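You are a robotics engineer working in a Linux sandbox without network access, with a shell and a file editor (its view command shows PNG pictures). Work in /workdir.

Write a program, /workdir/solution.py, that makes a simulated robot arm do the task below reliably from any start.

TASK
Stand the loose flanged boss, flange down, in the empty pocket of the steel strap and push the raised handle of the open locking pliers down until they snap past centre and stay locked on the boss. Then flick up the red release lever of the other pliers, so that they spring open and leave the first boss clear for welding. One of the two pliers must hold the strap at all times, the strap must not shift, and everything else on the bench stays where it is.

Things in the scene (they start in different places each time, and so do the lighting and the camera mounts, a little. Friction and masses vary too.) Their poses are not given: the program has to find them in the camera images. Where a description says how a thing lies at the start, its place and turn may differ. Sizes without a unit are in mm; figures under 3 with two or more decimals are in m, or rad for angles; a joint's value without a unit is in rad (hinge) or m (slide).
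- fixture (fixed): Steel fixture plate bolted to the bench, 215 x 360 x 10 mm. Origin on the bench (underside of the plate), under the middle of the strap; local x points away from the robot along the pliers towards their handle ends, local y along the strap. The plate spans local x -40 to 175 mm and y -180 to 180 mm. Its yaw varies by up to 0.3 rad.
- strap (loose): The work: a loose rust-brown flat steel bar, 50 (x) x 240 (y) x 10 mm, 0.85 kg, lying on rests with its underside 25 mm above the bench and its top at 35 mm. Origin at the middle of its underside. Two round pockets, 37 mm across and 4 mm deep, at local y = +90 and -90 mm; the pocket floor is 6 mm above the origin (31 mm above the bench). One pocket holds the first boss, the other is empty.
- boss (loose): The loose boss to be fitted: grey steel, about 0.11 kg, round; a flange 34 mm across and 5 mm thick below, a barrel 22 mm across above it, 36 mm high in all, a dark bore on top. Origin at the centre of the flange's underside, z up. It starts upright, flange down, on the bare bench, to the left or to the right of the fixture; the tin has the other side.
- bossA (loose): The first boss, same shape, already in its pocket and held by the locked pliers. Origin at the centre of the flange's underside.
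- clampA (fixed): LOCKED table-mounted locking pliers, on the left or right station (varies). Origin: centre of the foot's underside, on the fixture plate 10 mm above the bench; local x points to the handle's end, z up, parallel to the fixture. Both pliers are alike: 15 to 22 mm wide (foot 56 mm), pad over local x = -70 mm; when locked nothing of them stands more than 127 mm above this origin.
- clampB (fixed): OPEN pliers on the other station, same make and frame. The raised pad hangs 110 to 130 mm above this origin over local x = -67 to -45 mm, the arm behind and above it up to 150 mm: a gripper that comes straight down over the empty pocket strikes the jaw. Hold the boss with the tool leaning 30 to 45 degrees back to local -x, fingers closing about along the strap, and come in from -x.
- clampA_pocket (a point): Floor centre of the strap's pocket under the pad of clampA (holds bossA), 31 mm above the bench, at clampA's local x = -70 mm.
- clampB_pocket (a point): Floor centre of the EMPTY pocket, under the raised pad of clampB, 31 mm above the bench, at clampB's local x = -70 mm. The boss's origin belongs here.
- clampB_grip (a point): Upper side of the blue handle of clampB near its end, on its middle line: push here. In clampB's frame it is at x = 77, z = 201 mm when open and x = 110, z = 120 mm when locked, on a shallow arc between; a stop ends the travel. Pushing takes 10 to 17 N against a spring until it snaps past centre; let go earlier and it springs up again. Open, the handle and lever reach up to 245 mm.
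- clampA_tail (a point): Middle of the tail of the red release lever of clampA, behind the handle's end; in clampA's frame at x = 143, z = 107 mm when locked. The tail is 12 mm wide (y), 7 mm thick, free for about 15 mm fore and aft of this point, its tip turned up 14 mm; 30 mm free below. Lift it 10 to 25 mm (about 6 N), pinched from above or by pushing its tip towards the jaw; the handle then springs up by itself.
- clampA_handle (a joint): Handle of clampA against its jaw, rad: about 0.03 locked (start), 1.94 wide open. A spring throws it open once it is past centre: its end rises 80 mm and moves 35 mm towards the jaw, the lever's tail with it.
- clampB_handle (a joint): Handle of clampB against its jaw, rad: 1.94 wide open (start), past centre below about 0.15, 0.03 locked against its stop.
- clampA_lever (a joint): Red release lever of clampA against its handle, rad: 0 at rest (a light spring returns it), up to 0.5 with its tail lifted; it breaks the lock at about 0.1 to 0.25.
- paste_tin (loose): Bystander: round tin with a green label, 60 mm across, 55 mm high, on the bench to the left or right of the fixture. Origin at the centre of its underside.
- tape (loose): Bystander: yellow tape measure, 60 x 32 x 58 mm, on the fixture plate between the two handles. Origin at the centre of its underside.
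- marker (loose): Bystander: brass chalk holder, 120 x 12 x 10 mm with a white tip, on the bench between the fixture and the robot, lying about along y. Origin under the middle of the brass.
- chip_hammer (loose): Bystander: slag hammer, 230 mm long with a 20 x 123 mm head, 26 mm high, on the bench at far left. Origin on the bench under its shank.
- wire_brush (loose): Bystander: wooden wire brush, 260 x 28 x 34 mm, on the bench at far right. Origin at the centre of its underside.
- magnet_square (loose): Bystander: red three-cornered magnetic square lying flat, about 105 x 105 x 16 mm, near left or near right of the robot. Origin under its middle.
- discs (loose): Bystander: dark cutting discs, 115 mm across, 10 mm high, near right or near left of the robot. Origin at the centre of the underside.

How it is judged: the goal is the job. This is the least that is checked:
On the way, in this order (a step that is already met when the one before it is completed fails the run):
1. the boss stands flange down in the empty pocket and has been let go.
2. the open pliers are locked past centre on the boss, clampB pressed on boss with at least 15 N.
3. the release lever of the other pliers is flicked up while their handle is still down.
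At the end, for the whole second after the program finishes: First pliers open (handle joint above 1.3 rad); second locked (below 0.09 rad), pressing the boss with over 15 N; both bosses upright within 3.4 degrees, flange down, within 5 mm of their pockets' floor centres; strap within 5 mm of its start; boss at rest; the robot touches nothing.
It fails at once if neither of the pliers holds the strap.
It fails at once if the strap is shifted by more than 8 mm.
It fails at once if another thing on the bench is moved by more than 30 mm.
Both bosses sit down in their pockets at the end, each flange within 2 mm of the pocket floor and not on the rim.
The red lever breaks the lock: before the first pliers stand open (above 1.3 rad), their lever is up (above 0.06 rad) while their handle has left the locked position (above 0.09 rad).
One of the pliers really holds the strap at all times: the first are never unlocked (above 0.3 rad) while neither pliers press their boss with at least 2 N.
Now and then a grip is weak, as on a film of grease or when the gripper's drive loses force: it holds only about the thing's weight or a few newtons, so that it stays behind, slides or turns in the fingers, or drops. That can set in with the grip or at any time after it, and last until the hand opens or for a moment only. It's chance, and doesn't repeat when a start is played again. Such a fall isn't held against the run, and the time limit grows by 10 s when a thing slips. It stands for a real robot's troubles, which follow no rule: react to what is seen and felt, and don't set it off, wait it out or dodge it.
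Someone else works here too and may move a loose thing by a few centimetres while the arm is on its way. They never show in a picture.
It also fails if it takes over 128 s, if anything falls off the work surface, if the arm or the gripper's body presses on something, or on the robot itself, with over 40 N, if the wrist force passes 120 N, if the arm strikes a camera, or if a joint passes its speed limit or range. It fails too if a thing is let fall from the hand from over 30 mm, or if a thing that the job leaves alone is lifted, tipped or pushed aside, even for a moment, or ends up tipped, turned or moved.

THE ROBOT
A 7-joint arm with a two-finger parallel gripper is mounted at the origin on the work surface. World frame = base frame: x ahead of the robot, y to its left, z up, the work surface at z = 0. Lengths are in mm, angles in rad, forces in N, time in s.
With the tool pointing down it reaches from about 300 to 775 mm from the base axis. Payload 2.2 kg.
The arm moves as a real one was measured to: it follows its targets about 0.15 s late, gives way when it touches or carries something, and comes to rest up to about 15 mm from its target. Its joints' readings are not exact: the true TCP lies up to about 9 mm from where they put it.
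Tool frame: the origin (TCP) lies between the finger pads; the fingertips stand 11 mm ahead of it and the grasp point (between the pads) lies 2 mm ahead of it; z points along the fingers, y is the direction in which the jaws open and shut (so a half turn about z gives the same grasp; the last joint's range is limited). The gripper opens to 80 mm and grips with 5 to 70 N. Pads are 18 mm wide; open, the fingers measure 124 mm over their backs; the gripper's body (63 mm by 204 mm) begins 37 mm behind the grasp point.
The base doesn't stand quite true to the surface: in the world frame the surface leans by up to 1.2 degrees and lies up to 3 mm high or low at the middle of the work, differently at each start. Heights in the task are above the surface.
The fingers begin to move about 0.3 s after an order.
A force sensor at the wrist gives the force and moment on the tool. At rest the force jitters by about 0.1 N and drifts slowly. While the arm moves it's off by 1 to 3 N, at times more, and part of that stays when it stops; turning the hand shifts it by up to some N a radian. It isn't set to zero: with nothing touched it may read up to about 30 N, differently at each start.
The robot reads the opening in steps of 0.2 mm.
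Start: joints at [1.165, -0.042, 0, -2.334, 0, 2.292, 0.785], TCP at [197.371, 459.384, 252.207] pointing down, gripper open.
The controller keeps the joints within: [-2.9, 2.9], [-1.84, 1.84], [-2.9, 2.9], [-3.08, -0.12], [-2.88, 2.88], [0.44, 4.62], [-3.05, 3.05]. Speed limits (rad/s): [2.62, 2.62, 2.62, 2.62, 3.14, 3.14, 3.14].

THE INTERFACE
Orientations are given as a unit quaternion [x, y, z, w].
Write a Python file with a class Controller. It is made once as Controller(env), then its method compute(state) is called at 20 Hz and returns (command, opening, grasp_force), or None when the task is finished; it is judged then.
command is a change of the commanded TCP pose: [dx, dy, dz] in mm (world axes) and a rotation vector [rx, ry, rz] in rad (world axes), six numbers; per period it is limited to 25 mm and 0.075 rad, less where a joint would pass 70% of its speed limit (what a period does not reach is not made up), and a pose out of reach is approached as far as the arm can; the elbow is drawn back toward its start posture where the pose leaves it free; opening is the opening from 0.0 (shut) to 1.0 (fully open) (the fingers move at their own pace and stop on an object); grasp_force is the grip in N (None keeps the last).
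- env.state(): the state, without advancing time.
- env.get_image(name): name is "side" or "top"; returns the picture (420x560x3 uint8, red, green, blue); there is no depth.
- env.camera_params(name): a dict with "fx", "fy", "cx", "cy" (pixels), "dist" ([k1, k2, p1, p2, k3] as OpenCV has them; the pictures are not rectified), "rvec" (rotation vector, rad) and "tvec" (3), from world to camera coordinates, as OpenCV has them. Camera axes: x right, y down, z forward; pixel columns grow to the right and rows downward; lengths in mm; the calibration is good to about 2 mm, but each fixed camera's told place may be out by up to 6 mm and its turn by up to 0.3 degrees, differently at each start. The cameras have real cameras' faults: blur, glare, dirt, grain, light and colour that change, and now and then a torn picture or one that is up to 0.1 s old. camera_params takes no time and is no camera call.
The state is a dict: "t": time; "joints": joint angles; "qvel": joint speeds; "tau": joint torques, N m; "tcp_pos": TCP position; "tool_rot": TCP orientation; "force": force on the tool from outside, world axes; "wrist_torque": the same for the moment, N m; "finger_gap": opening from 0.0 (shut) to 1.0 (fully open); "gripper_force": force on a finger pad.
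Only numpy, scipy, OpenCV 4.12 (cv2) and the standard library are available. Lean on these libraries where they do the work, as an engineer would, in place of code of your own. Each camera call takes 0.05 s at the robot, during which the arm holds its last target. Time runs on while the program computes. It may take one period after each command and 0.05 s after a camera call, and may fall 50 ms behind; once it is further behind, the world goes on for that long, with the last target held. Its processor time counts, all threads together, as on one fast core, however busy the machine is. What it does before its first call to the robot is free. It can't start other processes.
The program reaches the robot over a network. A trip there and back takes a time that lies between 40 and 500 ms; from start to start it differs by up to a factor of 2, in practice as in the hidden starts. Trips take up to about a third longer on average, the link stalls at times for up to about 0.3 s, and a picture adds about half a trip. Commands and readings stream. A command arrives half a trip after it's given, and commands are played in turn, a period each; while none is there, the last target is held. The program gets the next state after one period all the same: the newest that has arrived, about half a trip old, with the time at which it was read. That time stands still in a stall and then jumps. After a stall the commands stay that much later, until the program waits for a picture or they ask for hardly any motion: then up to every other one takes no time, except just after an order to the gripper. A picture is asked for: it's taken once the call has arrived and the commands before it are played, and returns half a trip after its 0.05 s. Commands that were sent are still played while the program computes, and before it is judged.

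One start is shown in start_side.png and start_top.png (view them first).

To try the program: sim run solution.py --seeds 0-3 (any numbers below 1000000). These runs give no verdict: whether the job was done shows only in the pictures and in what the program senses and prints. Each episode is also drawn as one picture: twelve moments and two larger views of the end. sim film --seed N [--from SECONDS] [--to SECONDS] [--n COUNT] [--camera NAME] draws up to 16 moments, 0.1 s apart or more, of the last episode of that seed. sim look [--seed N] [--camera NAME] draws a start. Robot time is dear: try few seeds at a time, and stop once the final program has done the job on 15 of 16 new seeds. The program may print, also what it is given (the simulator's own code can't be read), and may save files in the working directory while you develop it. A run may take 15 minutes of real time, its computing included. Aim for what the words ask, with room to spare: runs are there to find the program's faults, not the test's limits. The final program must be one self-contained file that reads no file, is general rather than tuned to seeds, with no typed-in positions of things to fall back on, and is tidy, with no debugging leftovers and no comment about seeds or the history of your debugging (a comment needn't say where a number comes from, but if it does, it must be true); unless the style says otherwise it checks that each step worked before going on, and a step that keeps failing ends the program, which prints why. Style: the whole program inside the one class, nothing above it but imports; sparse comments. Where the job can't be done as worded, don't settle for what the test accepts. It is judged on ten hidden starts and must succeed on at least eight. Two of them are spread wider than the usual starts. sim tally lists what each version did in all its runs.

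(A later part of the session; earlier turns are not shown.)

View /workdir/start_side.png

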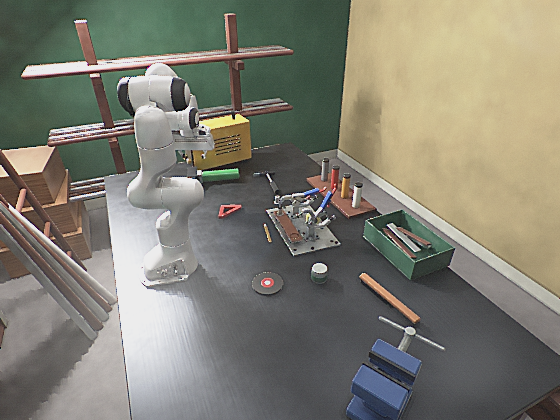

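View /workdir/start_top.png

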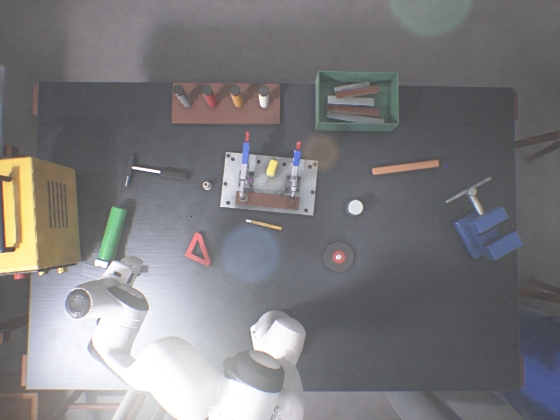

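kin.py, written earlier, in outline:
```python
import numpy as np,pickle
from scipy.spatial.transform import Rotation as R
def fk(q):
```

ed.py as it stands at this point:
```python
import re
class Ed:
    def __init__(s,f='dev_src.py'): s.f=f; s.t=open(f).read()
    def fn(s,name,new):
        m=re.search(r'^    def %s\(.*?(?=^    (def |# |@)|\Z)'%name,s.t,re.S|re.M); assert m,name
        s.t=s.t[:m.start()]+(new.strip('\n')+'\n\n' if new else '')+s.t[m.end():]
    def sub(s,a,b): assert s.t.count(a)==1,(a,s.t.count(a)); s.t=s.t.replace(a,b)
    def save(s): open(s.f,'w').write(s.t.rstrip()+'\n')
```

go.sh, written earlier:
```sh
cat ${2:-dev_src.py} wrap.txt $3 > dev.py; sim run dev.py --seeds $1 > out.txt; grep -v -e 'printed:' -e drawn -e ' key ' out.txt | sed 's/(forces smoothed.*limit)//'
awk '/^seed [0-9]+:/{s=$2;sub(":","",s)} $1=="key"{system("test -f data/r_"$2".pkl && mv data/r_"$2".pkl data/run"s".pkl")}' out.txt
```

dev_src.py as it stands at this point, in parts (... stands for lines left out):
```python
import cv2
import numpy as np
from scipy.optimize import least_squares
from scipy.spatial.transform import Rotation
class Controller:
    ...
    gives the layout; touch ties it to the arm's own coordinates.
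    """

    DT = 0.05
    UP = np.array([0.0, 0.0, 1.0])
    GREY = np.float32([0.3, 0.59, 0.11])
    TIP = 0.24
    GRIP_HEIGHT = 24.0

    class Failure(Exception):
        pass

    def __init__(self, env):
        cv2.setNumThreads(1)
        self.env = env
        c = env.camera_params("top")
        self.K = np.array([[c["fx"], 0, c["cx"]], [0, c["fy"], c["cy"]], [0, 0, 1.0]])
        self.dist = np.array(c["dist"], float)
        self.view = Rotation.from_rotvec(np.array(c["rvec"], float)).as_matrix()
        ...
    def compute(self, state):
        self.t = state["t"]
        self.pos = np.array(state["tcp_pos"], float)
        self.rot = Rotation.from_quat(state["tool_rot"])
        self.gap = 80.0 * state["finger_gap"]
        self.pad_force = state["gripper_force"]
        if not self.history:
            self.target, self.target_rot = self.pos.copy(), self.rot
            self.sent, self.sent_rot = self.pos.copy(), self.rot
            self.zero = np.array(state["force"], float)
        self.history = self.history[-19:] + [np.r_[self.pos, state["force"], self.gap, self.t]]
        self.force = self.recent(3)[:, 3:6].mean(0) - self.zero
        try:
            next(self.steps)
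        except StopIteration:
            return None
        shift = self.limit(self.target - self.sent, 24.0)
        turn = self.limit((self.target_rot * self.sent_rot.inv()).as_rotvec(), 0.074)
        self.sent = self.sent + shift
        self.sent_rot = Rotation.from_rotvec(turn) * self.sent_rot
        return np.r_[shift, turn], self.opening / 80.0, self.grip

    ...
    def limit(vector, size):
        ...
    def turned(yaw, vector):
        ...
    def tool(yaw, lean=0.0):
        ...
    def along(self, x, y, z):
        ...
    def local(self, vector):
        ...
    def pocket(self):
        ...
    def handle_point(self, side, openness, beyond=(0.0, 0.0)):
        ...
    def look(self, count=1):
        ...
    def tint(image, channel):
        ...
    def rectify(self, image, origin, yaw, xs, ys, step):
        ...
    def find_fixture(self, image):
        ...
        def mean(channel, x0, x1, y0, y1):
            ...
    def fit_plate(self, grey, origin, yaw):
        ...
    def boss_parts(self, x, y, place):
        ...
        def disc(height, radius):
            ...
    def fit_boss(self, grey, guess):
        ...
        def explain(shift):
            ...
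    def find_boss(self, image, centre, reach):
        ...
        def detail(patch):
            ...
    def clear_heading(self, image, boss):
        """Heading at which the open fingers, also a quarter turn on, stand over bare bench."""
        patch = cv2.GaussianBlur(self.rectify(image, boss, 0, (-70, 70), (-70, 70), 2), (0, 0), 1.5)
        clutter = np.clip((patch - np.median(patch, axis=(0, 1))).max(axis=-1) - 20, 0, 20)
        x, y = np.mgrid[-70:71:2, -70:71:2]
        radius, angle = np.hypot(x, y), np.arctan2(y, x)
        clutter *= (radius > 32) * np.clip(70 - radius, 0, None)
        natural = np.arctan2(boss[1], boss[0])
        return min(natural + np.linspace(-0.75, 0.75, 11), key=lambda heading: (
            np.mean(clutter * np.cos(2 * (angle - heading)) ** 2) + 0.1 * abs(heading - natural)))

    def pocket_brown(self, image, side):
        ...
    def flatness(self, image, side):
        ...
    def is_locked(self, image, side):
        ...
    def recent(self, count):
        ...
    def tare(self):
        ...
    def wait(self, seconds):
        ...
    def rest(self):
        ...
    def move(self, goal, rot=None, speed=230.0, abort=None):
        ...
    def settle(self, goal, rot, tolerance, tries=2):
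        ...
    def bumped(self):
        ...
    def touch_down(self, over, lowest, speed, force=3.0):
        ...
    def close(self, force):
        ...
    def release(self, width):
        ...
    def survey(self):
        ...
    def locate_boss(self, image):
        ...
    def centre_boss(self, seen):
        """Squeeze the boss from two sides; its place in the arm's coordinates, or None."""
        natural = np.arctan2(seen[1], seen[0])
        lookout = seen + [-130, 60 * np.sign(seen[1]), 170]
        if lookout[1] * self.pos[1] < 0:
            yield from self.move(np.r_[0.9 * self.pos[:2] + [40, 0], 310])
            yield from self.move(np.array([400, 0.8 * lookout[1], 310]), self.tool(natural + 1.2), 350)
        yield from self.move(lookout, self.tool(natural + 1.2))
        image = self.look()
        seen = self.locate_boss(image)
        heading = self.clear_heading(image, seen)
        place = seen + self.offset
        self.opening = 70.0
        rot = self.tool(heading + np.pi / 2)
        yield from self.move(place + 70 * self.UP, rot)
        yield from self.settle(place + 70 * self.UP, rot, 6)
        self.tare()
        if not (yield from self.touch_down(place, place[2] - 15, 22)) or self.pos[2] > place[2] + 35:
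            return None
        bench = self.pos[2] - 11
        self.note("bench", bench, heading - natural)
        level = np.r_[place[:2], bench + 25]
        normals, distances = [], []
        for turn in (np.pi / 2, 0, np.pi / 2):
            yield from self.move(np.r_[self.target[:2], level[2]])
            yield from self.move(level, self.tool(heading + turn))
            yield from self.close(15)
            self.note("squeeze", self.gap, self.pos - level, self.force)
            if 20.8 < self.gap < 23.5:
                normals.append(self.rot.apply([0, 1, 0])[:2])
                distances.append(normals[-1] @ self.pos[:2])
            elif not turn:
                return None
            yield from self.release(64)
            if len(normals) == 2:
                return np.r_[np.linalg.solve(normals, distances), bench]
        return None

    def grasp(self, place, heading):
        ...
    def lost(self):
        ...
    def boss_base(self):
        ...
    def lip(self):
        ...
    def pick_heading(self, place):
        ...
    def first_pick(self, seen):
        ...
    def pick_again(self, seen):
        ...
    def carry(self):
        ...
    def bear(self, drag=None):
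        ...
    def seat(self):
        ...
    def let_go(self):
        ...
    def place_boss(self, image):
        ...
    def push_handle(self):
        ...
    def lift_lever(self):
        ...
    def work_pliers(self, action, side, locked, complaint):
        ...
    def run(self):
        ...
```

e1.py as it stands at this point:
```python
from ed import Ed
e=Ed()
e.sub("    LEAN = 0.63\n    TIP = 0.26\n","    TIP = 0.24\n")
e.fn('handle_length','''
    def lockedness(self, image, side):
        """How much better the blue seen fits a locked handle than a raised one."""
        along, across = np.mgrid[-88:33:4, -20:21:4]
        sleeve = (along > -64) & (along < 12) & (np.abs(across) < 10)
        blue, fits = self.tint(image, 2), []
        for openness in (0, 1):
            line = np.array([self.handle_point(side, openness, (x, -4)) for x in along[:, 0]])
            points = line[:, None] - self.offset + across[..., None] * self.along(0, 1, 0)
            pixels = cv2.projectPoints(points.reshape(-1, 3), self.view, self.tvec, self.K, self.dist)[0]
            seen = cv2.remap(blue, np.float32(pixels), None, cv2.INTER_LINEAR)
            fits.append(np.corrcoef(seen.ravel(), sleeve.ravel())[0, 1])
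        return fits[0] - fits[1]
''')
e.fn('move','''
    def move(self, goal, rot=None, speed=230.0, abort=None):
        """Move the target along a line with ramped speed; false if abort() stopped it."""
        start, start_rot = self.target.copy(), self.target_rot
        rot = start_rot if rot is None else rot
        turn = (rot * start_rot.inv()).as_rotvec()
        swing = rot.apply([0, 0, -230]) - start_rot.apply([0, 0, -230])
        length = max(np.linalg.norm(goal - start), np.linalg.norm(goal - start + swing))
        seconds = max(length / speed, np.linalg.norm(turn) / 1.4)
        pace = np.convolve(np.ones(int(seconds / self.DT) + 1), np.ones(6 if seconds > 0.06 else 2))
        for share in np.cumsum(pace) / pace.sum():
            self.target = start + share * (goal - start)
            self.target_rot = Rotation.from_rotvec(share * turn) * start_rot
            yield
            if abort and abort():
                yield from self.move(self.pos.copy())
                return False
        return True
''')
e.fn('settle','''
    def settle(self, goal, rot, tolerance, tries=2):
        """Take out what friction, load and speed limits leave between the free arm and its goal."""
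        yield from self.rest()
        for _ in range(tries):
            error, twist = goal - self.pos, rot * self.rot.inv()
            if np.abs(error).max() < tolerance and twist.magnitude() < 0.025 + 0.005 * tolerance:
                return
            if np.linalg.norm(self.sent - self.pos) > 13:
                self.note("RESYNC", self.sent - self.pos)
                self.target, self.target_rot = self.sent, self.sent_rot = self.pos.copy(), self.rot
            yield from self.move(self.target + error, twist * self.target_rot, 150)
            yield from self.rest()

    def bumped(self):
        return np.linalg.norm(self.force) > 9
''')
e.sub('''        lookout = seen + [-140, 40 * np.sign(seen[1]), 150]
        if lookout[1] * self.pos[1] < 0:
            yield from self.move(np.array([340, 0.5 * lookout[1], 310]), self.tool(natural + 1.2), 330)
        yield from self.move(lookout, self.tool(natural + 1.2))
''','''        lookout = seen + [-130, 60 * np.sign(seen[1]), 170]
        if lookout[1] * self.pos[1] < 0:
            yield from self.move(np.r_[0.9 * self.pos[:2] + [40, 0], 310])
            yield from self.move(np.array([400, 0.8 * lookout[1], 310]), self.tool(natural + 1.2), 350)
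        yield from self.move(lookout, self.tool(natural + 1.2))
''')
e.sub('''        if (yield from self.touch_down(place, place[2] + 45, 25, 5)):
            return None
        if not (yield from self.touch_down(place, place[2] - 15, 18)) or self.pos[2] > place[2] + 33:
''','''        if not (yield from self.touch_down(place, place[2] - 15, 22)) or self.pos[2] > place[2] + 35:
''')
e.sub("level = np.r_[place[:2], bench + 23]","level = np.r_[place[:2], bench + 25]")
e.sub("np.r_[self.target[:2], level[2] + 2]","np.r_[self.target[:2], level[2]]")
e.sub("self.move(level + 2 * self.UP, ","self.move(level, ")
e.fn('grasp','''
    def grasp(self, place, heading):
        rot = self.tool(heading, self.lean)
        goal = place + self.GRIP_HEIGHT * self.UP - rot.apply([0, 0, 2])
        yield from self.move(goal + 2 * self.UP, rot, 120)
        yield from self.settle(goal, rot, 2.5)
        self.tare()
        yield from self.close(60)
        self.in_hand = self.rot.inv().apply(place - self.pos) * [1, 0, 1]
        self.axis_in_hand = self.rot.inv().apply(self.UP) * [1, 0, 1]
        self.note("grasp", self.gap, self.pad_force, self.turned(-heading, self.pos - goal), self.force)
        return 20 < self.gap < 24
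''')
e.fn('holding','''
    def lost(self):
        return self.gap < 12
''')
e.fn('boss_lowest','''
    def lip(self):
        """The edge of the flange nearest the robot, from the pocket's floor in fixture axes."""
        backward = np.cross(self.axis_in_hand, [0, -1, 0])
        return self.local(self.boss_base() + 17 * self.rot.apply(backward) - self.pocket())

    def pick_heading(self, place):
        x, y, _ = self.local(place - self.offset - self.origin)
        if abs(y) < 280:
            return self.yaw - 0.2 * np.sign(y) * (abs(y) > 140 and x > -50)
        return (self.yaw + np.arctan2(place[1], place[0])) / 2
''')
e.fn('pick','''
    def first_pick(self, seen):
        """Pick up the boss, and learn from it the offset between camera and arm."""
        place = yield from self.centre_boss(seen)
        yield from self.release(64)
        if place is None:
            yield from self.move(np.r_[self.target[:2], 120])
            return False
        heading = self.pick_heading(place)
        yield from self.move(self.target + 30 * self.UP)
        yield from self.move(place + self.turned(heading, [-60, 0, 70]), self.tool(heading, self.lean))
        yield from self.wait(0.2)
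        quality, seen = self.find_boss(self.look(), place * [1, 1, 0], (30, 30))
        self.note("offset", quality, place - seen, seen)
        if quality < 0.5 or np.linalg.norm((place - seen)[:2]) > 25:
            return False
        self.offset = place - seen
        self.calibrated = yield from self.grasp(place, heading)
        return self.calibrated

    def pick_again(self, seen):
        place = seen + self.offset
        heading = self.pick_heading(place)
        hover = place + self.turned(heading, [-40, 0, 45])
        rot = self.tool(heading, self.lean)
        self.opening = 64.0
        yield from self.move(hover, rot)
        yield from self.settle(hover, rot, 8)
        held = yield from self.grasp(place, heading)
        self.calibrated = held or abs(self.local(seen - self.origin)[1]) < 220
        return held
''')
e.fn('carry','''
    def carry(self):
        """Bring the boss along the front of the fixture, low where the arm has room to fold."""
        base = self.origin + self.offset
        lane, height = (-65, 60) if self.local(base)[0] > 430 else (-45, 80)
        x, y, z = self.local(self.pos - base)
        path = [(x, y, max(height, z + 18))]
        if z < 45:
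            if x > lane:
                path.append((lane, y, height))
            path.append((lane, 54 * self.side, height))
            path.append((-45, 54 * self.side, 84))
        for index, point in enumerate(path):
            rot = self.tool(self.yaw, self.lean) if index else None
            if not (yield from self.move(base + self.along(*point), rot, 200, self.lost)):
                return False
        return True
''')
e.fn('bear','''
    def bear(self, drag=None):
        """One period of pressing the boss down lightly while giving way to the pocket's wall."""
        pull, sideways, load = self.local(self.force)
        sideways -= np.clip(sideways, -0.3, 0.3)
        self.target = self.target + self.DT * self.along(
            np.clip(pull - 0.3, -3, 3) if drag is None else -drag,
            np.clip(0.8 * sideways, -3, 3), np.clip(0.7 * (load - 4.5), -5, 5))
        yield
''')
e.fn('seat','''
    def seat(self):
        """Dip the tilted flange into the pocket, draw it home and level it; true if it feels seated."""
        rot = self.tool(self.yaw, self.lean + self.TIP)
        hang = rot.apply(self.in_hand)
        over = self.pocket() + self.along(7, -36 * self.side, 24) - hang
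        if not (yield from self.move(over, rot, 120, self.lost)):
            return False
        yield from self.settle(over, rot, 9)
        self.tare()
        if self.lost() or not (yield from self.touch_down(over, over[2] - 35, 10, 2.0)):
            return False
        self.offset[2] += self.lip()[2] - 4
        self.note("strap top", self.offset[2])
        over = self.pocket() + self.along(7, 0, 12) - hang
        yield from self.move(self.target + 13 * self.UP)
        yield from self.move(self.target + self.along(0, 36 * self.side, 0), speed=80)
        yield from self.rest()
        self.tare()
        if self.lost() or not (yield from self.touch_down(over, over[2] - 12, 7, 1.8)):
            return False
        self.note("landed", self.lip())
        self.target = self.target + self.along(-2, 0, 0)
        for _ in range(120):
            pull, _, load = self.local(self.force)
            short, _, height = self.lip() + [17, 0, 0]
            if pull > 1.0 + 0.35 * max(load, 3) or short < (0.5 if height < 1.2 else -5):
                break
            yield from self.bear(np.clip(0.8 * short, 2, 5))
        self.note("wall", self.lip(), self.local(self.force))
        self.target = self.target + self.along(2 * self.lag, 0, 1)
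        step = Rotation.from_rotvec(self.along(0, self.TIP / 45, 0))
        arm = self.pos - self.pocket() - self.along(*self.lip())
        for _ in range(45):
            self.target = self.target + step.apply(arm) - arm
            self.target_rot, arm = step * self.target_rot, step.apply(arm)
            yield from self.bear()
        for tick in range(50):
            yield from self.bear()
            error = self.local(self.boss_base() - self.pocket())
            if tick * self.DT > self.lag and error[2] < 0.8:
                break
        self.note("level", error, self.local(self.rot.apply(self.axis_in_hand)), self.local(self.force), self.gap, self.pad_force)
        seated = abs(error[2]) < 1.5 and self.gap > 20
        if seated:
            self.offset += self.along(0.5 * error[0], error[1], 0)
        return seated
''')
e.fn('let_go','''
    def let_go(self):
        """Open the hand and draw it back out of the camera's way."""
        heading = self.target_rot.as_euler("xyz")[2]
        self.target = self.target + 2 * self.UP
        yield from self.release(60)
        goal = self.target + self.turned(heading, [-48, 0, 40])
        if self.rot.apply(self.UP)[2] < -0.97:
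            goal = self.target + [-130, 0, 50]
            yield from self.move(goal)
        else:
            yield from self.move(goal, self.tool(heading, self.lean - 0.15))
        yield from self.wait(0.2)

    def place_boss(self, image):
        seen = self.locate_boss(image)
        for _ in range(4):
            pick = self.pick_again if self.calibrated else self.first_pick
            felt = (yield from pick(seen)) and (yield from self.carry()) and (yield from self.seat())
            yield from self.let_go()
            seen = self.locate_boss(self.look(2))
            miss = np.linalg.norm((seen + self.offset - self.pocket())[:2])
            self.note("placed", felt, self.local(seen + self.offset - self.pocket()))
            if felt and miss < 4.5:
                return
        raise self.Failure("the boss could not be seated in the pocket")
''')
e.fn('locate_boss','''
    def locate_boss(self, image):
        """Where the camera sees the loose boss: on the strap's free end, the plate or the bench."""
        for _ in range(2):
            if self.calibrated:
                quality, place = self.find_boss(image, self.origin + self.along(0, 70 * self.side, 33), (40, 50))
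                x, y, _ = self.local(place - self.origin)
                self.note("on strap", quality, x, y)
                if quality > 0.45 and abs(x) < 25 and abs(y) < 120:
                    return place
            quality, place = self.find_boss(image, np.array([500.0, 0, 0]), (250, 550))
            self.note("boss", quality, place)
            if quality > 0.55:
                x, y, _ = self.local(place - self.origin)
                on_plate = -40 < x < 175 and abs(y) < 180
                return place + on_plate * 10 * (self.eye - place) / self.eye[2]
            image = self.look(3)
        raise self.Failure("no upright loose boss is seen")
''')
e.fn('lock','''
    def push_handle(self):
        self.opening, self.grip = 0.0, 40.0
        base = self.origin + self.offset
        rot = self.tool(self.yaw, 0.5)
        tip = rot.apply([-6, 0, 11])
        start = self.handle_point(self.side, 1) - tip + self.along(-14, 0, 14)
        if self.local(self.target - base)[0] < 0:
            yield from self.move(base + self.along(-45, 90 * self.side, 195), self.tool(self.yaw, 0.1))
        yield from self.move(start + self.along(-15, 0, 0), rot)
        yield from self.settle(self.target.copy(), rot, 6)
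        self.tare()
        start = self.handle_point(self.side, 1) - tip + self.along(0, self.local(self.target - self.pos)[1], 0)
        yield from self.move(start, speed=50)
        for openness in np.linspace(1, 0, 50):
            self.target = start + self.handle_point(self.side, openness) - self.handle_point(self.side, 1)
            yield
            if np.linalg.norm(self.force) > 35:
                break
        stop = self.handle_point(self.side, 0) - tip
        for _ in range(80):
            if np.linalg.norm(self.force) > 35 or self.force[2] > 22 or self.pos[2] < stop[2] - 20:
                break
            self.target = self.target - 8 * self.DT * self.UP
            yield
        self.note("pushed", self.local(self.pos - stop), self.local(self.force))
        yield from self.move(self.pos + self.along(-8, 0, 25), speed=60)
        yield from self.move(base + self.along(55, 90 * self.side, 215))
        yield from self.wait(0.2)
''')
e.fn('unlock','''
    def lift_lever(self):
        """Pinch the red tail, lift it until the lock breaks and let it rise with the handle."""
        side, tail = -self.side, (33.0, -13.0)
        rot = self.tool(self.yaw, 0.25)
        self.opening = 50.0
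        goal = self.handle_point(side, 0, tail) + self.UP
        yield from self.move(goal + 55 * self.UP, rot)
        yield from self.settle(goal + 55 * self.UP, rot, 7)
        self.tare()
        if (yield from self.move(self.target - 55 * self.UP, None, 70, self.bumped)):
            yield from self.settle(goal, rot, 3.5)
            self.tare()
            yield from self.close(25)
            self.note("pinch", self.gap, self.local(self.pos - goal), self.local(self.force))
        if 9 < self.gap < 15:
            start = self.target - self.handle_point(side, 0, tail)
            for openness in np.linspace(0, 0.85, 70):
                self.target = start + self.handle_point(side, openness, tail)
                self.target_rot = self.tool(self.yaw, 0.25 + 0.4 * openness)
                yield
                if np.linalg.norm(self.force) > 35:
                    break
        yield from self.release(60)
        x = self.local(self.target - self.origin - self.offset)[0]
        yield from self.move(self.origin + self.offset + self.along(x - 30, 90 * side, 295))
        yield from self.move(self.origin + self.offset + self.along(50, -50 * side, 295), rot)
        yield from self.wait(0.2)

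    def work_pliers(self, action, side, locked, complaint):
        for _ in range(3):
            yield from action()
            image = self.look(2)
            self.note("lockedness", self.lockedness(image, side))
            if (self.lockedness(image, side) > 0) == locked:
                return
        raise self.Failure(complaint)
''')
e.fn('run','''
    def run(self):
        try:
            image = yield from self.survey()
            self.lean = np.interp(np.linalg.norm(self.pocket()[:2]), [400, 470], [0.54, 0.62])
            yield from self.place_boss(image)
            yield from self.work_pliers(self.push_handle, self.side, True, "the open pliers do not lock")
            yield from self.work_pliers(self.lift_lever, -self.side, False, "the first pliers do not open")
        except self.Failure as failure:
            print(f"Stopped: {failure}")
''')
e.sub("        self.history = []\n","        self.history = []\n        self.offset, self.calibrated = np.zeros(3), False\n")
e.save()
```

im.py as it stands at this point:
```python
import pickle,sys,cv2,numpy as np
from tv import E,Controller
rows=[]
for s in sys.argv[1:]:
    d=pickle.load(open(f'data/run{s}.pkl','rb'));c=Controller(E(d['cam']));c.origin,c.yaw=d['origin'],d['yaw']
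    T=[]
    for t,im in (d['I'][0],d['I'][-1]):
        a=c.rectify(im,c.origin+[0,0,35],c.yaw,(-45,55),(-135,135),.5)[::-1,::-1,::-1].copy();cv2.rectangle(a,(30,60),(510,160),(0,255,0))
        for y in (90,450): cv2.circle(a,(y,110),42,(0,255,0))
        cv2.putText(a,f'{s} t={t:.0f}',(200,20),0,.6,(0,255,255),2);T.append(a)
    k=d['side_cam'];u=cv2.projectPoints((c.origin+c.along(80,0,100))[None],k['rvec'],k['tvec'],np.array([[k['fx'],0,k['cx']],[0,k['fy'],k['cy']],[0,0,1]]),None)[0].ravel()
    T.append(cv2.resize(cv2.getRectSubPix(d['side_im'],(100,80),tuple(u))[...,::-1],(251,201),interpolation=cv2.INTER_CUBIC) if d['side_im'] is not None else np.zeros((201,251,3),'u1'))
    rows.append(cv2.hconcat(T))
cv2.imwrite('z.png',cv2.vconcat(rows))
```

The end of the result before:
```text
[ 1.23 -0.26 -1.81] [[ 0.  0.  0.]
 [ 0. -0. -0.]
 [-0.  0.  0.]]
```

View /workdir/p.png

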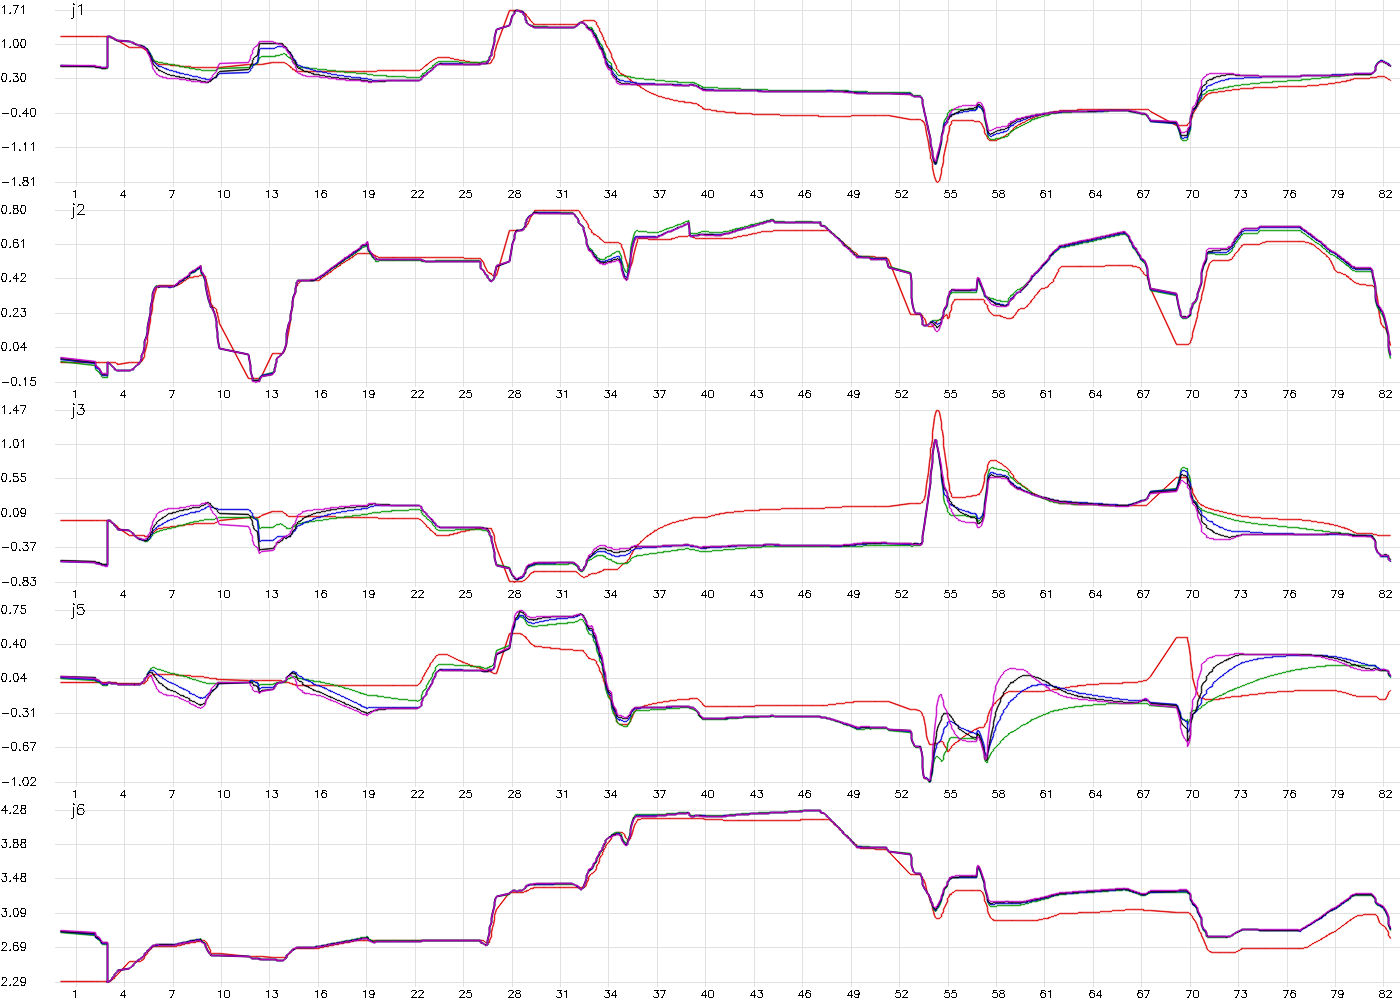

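```bash
cd /workdir; sed -i 's/210.4/208.2/' kin.py; cat > k2.py <<'E'
from kin import *
for sd in (10,8):
  L=pickle.load(open(f'data/run{sd}.pkl','rb'))['L'];L=[l for l in L if l[0]['t']<(56 if sd==8 else 99)];qm=np.array([l[0]['joints'] for l in L])
  for nm,W in (('j3',np.eye(7)[2]),('no1',1-np.eye(7)[0]),('no17',np.r_[0,1,1,1,1,1,0.])):
    for k,lam in((.02,1e-3),(.05,1e-3),(.1,1e-3),(.05,.02),(.1,.02)):
        q=Q0.copy();Q=[q];S=[]
        for a,b in zip(L,L[1:]):
            q,s=step(q,b[1]-a[1],(R.from_quat(b[2])*R.from_quat(a[2]).inv()).as_rotvec(),k,lam,W=W);Q.append(q);S.append(s)
        e=abs(np.array(Q)[:-13]-qm[13:]);print(sd,nm,k,lam,e[:,0].mean().round(3),np.median(e[:,0]).round(3),round(max(S),2),(fk(q)[0][:3,3]-L[-1][1]).round())
E
python3 k2.py
```

```text
10 j3 0.02 0.001 0.139 0.13 1.13 [ 1. -0.  1.]
10 j3 0.05 0.001 0.125 0.05 2.31 [ 4. -4. -6.]
10 j3 0.1 0.001 0.355 0.284 1.41 [ 0.  0. -8.]
10 j3 0.05 0.02 0.126 0.05 1.63 [ 2. -4. -5.]
10 j3 0.1 0.02 0.353 0.274 1.4 [ 1.  1. -6.]
10 no1 0.02 0.001 0.105 0.107 0.84 [ 0. -0.  1.]
10 no1 0.05 0.001 0.099 0.089 0.79 [ 0. -0.  1.]
10 no1 0.1 0.001 0.113 0.091 0.74 [ 0. -0.  1.]
10 no1 0.05 0.02 0.099 0.088 0.79 [ 0. -0.  1.]
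10 no1 0.1 0.02 0.114 0.091 0.74 [ 0. -0.  1.]
10 no17 0.02 0.001 0.032 0.023 0.69 [ 0. -0.  1.]
10 no17 0.05 0.001 0.048 0.03 0.76 [ 0. -0.  1.]
10 no17 0.1 0.001 0.076 0.037 0.77 [ 0. -0.  1.]
10 no17 0.05 0.02 0.048 0.03 0.76 [ 0. -0.  1.]
10 no17 0.1 0.02 0.076 0.037 0.77 [ 0. -0.  1.]
8 j3 0.02 0.001 0.132 0.097 5.08 [-20.   7. -66.]
8 j3 0.05 0.001 0.102 0.063 4.94 [-18.   7. -64.]
8 j3 0.1 0.001 0.12 0.082 4.98 [-17.   7. -64.]
8 j3 0.05 0.02 0.103 0.063 4.06 [-15.   5. -61.]
8 j3 0.1 0.02 0.12 0.082 4.08 [-14.   5. -62.]
8 no1 0.02 0.001 0.192 0.128 3.04 [ -2.   2. -45.]
8 no1 0.05 0.001 0.228 0.176 3.11 [ -3.   2. -46.]
8 no1 0.1 0.001 0.241 0.159 3.11 [ -7.   2. -47.]
8 no1 0.05 0.02 0.228 0.176 2.86 [ -2.   2. -46.]
8 no1 0.1 0.02 0.241 0.148 2.86 [ -5.   1. -47.]
8 no17 0.02 0.001 0.048 0.027 4.02 [-12.   6. -54.]
8 no17 0.05 0.001 0.053 0.028 3.84 [-12.   5. -53.]
8 no17 0.1 0.001 0.084 0.041 3.54 [-12.   4. -52.]
8 no17 0.05 0.02 0.053 0.028 3.3 [-10.   4. -52.]
8 no17 0.1 0.02 0.084 0.041 3.11 [-10.   3. -51.]
```

```bash
cd /workdir; cat > k3.py <<'E'
from kin import *
from multiprocessing import Pool
W=np.r_[0,1,1,1,1,1,0.]
tool=lambda y,l:R.from_euler('xyz',[np.pi,-l,y])
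def go(q,p,r,stat=None,v=200):
    T,_=fk(q);d=p-T[:3,3];w=(r*R.from_matrix(T[:3,:3]).inv()).as_rotvec();n=int(max(np.linalg.norm(d)/v,np.linalg.norm(w)/.9)*20)+1;done=0
    for _ in range(400):
        f=min(1,n-done)
        q2,s=step(q,f*d/n,f*w/n,.03,W=W,it=2)
        if stat is not None: stat.append((s,q[3],q[5],abs(q[0])))
        if s>.6: f*=.6/s;q2,_=step(q,f*d/n,f*w/n,.03,W=W,it=2)
        q=q2;done+=f
        if done>=n-1e-6:break
    return q
P={'cur':[(-50,97,.47),(-45,195,.1),(118,237,.5)],
'keep':[(-40,95,.6),(-20,190,.55),(118,237,.5)],
'more':[(-25,90,.7),(-20,190,.7),(118,237,.5)],
'vert':[(-55,90,.45),(-55,90,0),(-50,195,0),(60,230,0),(118,237,.5)],
'vert2':[(-55,90,.45),(-70,85,-.15),(-65,195,-.15),(80,230,0),(118,237,.35)],
'vert3':[(-55,75,.45),(-55,70,0),(-50,195,0),(90,230,0),(118,237,.3)],
'vert4':[(-45,70,.55),(-55,60,0.0),(-50,195,0),(90,230,0),(118,237,.3)],}
def one(i):
    g=np.random.default_rng(i);r=g.uniform(390,540);az=g.uniform(-.38,.38);yaw=az+g.uniform(-.33,.33);sd=g.choice([-1,1]);o=np.array([r*np.cos(az),r*np.sin(az),5]);Y=R.from_euler('z',yaw)
    pt=lambda x,z:o+Y.apply([x,90*sd,z])
    q=go(Q0,np.array([450,0,200.]),tool(0,0));q=go(q,pt(0,56),tool(yaw,0));q=go(q,pt(0,56),tool(yaw,.58))
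    for _ in range(200):q,_=step(q,np.zeros(3),np.zeros(3),.03,W=W,it=2)
    out=[]
    for p in P.values():
        a=q;st=[]
        for x,z,l in p:a=go(a,pt(x,z),tool(yaw,l),st)
        st=np.array(st);out.append([len(st)/20,st[:,0].max(),-st[:,1].min(),st[:,3].max()])
    return out
if __name__=='__main__':
    np.set_printoptions(precision=2,suppress=True)
    A=np.array(Pool(4).map(one,range(80)))
    for k,n in enumerate(P):print(n,'time,peak,j4,j1 med',np.median(A[:,k],0),'p90',np.percentile(A[:,k],90,axis=0),'max',A[:,k].max(0))
E
OMP_NUM_THREADS=1 python3 k3.py
```

```text
cur time,peak,j4,j1 med [2.45 2.73 2.81 1.54] p90 [ 3.51 27.51  3.03  2.41] max [ 3.95 40.3   3.08  2.61]
keep time,peak,j4,j1 med [2.23 1.98 2.81 1.19] p90 [2.9  7.04 3.04 1.87] max [ 3.35 18.22  3.08  2.26]
more time,peak,j4,j1 med [1.9  2.06 2.81 1.11] p90 [ 2.81 13.76  3.05  1.7 ] max [ 3.3  34.67  3.08  2.03]
vert time,peak,j4,j1 med [2.7  0.74 2.81 0.89] p90 [3.47 6.11 3.03 1.82] max [ 4.2  20.65  3.08  2.59]
vert2 time,peak,j4,j1 med [2.85 0.7  2.81 0.89] p90 [3.45 5.03 3.03 1.67] max [ 4.25 20.18  3.08  2.53]
vert3 time,peak,j4,j1 med [2.65 0.69 2.8  0.65] p90 [2.71 0.85 3.01 1.17] max [3.05 2.56 3.08 1.38]
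vert4 time,peak,j4,j1 med [2.75 0.63 2.79 0.59] p90 [2.8  0.71 2.99 1.07] max [2.85 0.98 3.07 1.25]
```

```bash
cd /workdir; cat > e3.py <<'E'
from ed import Ed
e=Ed()
e.sub("    GRIP_HEIGHT = 24.0\n",'''    GRIP_HEIGHT = 24.0
    SPEED_LIMITS = np.array([2.62] * 4 + [3.14] * 3)
    # Modified Denavit-Hartenberg rows: a, d, sin(alpha)
    LINKS = [(0, 333, 0), (0, 0, -1), (0, 316, 1), (82.5, 0, 1),
             (-82.5, 384, -1), (0, 0, 1), (88, 208, 1)]
''')
e.sub("        self.history = []\n","        self.history, self.commands = [], []\n")
e.sub('''        self.pad_force = state''','''        self.joints = np.array(state["joints"], float)
        self.pad_force = state''')
e.sub('''        return np.r_[shift, turn], self''','''        self.commands = self.commands[-19:] + [np.r_[shift, turn]]
        return np.r_[shift, turn], self''')
e.sub('''    # Vision
''','''    def sag(self, place):
        """The sagging arm reads too far out from its base; this is relative to the pocket."""
        here, there = place * [1, 1, 0], self.pocket() * [1, 1, 0]
        return 6.0 * (here / np.linalg.norm(here) - there / np.linalg.norm(there))

    def joint_step(self, joints, command):
        frame, frames = np.eye(4), []
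        for (a, d, s), cos, sin in zip(self.LINKS, np.cos(joints), np.sin(joints)):
            c = 1 - abs(s)
            frame = frame @ [[cos, -sin, 0, a], [sin * c, cos * c, -s, -s * d],
                             [sin * s, cos * s, c, c * d], [0, 0, 0, 1]]
            frames.append(frame[:3, 2:])
        axes, places = np.transpose(frames, (2, 0, 1))
        jacobian = np.c_[np.cross(axes, places[-1] - places), axes].T
        return np.linalg.lstsq(jacobian, command, rcond=None)[0]

    def joint_load(self, command):
        """Largest share of a joint's speed limit the command needs, after those still under way."""
        joints = self.joints
        for earlier in self.commands[-round(self.lag / self.DT):]:
            joints = joints + self.joint_step(joints, earlier)
        return np.max(np.abs(self.joint_step(joints, command)) / self.SPEED_LIMITS) / self.DT

    # Vision
''')
e.sub('''        for share in np.cumsum(pace) / pace.sum():
''','''        shares = np.r_[0, np.cumsum(pace)] / pace.sum()
        tick = 0.0
        while tick < len(pace):
            load = self.joint_load(np.r_[goal - start, turn] * pace[int(tick)] / pace.sum())
            tick += 1 / np.clip(load / 0.48, 1, 8)
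            share = np.interp(tick, np.arange(len(shares)), shares)
''')
e.sub('''        natural = np.arctan2(boss[1], boss[0])
        return min(natural + np.linspace(-0.75, 0.75, 11), key''','''        natural, spread = np.arctan2(boss[1], boss[0]), 0.75
        if abs(self.local(boss - self.origin)[1]) < 250:
            natural, spread = self.yaw + 0.7, 0.25
        return min(natural + np.linspace(-spread, spread, 11), key''')
e.sub("(patch - np.median(patch, axis=(0, 1))).max(axis=-1) - 20, 0, 20)","(patch - cv2.blur(patch, (21, 21))).max(axis=-1) - 15, 0, 20)")
e.sub('''        natural = np.arctan2(seen[1], seen[0])
        lookout = seen + [-130, 60 * np.sign(seen[1]), 170]
''','''        outward = np.sign(self.local(seen - self.origin)[1])
        lookout, rot = seen + [-25, 80 * outward, 95], self.tool(np.pi / 2)
''')
e.sub('''            yield from self.move(np.r_[0.9 * self.pos[:2] + [40, 0], 310])
            yield from self.move(np.array([400, 0.8 * lookout[1], 310]), self.tool(natural + 1.2), 350)
        yield from self.move(lookout, self.tool(natural + 1.2))
''','''            yield from self.move(np.array([400, 0.7 * self.pos[1], 310]), rot, 350)
            yield from self.move(np.r_[lookout[:2], 310], rot, 350)
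        yield from self.move(lookout, rot, 280)
        yield from self.wait(0.15)
''')
e.sub("place + 70 * self.UP, rot)\n        yield from self.settle(place + 70 * self.UP, rot, 6)","place + 68 * self.UP, rot)\n        yield from self.settle(place + 68 * self.UP, rot, 7)")
e.sub("bench + 25]","bench + 26]")
e.sub("self.offset = place - seen\n","self.offset = place - seen - self.sag(place)\n")
e.sub("        place = seen + self.offset\n        heading = self.pick","        place = seen + self.offset + self.sag(seen)\n        heading = self.pick")
e.sub("[-60, 0, 70]","[-55, 0, 62]")
e.sub("self.along(7, 0, 12)","self.along(9, 0, 12)")
e.sub("self.along(7, -36","self.along(8, -36")
e.sub("self.TIP / 45","(self.TIP + 0.03) / 45")
e.fn('let_go','''
    def let_go(self):
        """Open the hand and draw it back out of the camera's way."""
        heading = self.target_rot.as_euler("xyz")[2]
        self.target = self.target + 2 * self.UP
        yield from self.release(60)
        if self.rot.apply(self.UP)[2] < -0.97:
            yield from self.move(self.target + [-25, 80 * np.sign(self.pos[1]), 0])
        else:
            goal = self.target + self.turned(heading, [-42, 0, 0])
            yield from self.move(np.r_[goal[:2], self.offset[2] + 72], self.tool(heading, 0.5))
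        yield from self.wait(0.2)
''')
e.sub("np.r_[self.target[:2], 120]","np.r_[self.target[:2], 95]")
e.fn('push_handle','''
    def rise(self):
        """Climb in front of the raised jaw. The hand comes upright first, away from a singular pose."""
        base, rot = self.origin + self.offset, self.tool(self.yaw)
        yield from self.move(base + self.along(-60, 90 * self.side, 64), rot)
        top = base + self.along(-52, 90 * self.side, 200)
        yield from self.move(top)
        yield from self.settle(top, rot, 12)

    def push_handle(self):
        """Follow the handle's arc with shut fingers and press on until its stop is felt."""
        self.opening, self.grip = 0.0, 40.0
        above = self.origin + self.offset + self.along(20, 90 * self.side, 215)
        rot = self.tool(self.yaw, 0.33)
        tip = rot.apply([-3, 0, 11])
        start, stop = (self.handle_point(self.side, openness) - tip for openness in (1, 0))
        yield from self.move(start + self.along(-55, 0, 12), self.tool(self.yaw, 0.05))
        yield from self.move(start + self.along(-20, 0, 14), rot)
        yield from self.settle(self.target, rot, 6)
        self.tare()
        bias = self.along(0, self.local(self.target - self.pos)[1], 0) - tip
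        yield from self.move(self.handle_point(self.side, 1) + bias, speed=50)
        for openness in np.linspace(1, 0, 50):
            self.target = self.handle_point(self.side, openness) + bias
            yield
            if np.linalg.norm(self.force) > 32:
                break
        for _ in range(70):
            if np.linalg.norm(self.force) > 32 or self.force[2] > 19 or self.pos[2] < stop[2] - 25:
                break
            self.target = self.target - 11 * self.DT * self.UP
            yield
        self.note("pushed", self.local(self.pos - stop), self.local(self.force))
        yield from self.move(self.pos + self.along(-8, 0, 25), speed=80)
        yield from self.move(above, self.tool(self.yaw, 0.12))
        yield from self.wait(0.2)
''')
e.sub("rot = self.tool(self.yaw, 0.25)","rot = self.tool(self.yaw, 0.2)")
e.sub("0.25 + 0.4 * openness","0.2 + 0.25 * openness")
e.sub("self.along(x - 30, 90 * side, 295))","self.along(x - 20, 90 * side, 290), rot)")
e.sub("self.along(50, -50 * side, 295), rot)","self.along(90, -60 * side, 290), self.tool(self.yaw))")
e.sub("            yield from self.place_boss(image)\n","            yield from self.place_boss(image)\n            yield from self.rise()\n")
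e.save()
E
python3 e3.py
cat > wrap.txt <<'E'


import pickle
_Base=Controller
class Controller(_Base):
    def __init__(s,env):
        super().__init__(env);k='%.2f'%s.tvec[0];print('key',k);s.f=open('/workdir/data/r_%s.raw'%k,'wb',buffering=0)
        s.put('M',dict(cam=env.camera_params('top'),side_cam=env.camera_params('side'),side_im=None))
    def put(s,*a): s.f.write(pickle.dumps(a))
    def note(s,*a):
        print('%.1f'%s.t,*[x if isinstance(x,(str,bool,np.bool_)) or x is None else np.round(x,2) for x in a])
        s.put('M',{n:getattr(s,n,None) for n in('origin','yaw','side','offset','in_hand','axis_in_hand')})
    def look(s,count=1):
        im=super().look(count);s.put('I',(s.t,im.astype('u1')));return im
    def compute(s,st):
        np.set_printoptions(suppress=True)
        r=super().compute(st);s.put('L',(st,s.sent,s.sent_rot.as_quat(),s.opening))
        if r is None: s.put('M',dict(side_im=s.env.get_image('side')))
        return r
E
cat > conv.py <<'E'
import pickle,re,os
for l in open('out.txt'):
    m=re.match(r'seed (\d+):',l)
    if m:s=m[1]
    if l.split()[:1]==['key']:
        fn=f'data/r_{l.split()[1]}.raw';f=open(fn,'rb');d=dict(L=[],I=[])
        while 1:
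            try:k,v=pickle.load(f)
            except Exception:break
            d.update(v) if k=='M' else d[k].append(v)
        pickle.dump(d,open(f'data/run{s}.pkl','wb'));os.remove(fn)
E
sed -i '2d' go.sh; echo 'python3 conv.py' >> go.sh;  bash go.sh 11-14; python3 im.py 11 12 13 14
```

View /workdir/z.png

```text
seed 11: stopped at 13.25 s: the program stopped with an error, or used up its computing time (13.25 s, 1.43 s of it while the program computed)
  peaks : {'wrist_N': 11.37, 'joint_speed': 0.51}
    Traceback (most recent call last):
      File "/workdir/dev.py", line 693, in compute
        r=super().compute(st);s.put('L',(st,s.sent,s.sent_rot.as_quat(),s.opening))
      File "/workdir/dev.py", line 55, in compute
        next(self.steps)
        ~~~~^^^^^^^^^^^^
      File "/workdir/dev.py", line 671, in run
        yield from self.place_boss(image)
      File "/workdir/dev.py", line 587, in place_boss
        felt = (yield from pick(seen)) and (yield from self.carry()) and (yield from self.seat())
                ^^^^^^^^^^^^^^^^^^^^^
      File "/workdir/dev.py", line 469, in first_pick
        place = yield from self.centre_boss(seen)
                ^^^^^^^^^^^^^^^^^^^^^^^^^^^^^^^^^
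      File "/workdir/dev.py", line 420, in centre_boss
        self.note("bench", bench, heading - natural)
                                            ^^^^^^^
    NameError: name 'natural' is not defined
    0.0 survey [407.47 -71.27   0.  ] -0.13 40.53 0.42 -0.86 0.86
    3.1 flatness 1 14.0
    3.1 boss 0.46 [ 435.62 -241.43    0.  ]
    3.1 boss 0.8 [414.49 242.74   0.  ]
    7.0 boss 0.84 [414.48 242.68   0.  ]
seed 12: stopped at 9.11 s: the program stopped with an error, or used up its computing time (9.11 s, 0.52 s of it while the program computed)
  peaks : {'wrist_N': 9.62, 'joint_speed': 0.46}
    Traceback (most recent call last):
      File "/workdir/dev.py", line 693, in compute
        r=super().compute(st);s.put('L',(st,s.sent,s.sent_rot.as_quat(),s.opening))
      File "/workdir/dev.py", line 55, in compute
        next(self.steps)
        ~~~~^^^^^^^^^^^^
      File "/workdir/dev.py", line 671, in run
        yield from self.place_boss(image)
      File "/workdir/dev.py", line 587, in place_boss
        felt = (yield from pick(seen)) and (yield from self.carry()) and (yield from self.seat())
                ^^^^^^^^^^^^^^^^^^^^^
      File "/workdir/dev.py", line 469, in first_pick
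        place = yield from self.centre_boss(seen)
                ^^^^^^^^^^^^^^^^^^^^^^^^^^^^^^^^^
      File "/workdir/dev.py", line 420, in centre_boss
        self.note("bench", bench, heading - natural)
                                            ^^^^^^^
    NameError: name 'natural' is not defined
    0.0 survey [430.03  -5.47   0.  ] 0.04 48.47 0.34 1.1 0.64
    2.1 flatness -1 12.5
    2.1 boss 0.84 [427.39 397.76   0.  ]
    3.5 boss 0.86 [427.48 397.66   0.  ]
seed 13: stopped at 10.25 s: the program stopped with an error, or used up its computing time (10.25 s, 0.68 s of it while the program computed)
  peaks : {'wrist_N': 11.43, 'joint_speed': 0.49}; upsets: ['boss was moved 32 mm at 4.0 s']
    Traceback (most recent call last):
      File "/workdir/dev.py", line 693, in compute
        r=super().compute(st);s.put('L',(st,s.sent,s.sent_rot.as_quat(),s.opening))
      File "/workdir/dev.py", line 55, in compute
        next(self.steps)
        ~~~~^^^^^^^^^^^^
      File "/workdir/dev.py", line 671, in run
        yield from self.place_boss(image)
      File "/workdir/dev.py", line 587, in place_boss
        felt = (yield from pick(seen)) and (yield from self.carry()) and (yield from self.seat())
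                ^^^^^^^^^^^^^^^^^^^^^
      File "/workdir/dev.py", line 469, in first_pick
        place = yield from self.centre_boss(seen)
                ^^^^^^^^^^^^^^^^^^^^^^^^^^^^^^^^^
      File "/workdir/dev.py", line 420, in centre_boss
        self.note("bench", bench, heading - natural)
                                            ^^^^^^^
    NameError: name 'natural' is not defined
    0.0 survey [439.94   0.99   0.  ] 0.2 47.36 0.27 0.76 0.78
    2.7 flatness -1 13.5
    2.7 boss 0.85 [458.4  249.67   0.  ]
    4.3 boss 0.78 [441.61 222.29   0.  ]
seed 14: ran (13.35 s, 0.66 s of it while the program computed)
  peaks : {'wrist_N': 2.83, 'joint_speed': 0.39}
    0.0 survey [455.1    5.23   0.  ] 0.23 48.4 0.23 -0.93 0.72
    2.4 flatness 1 14.5
    2.4 boss 0.92 [ 599.1  -213.83    0.  ]
    6.7 boss 0.46 [464.81 176.64   0.  ]
    6.7 boss 0.46 [464.78 176.67   0.  ]
    Stopped: no upright loose boss is seen
4 run
```

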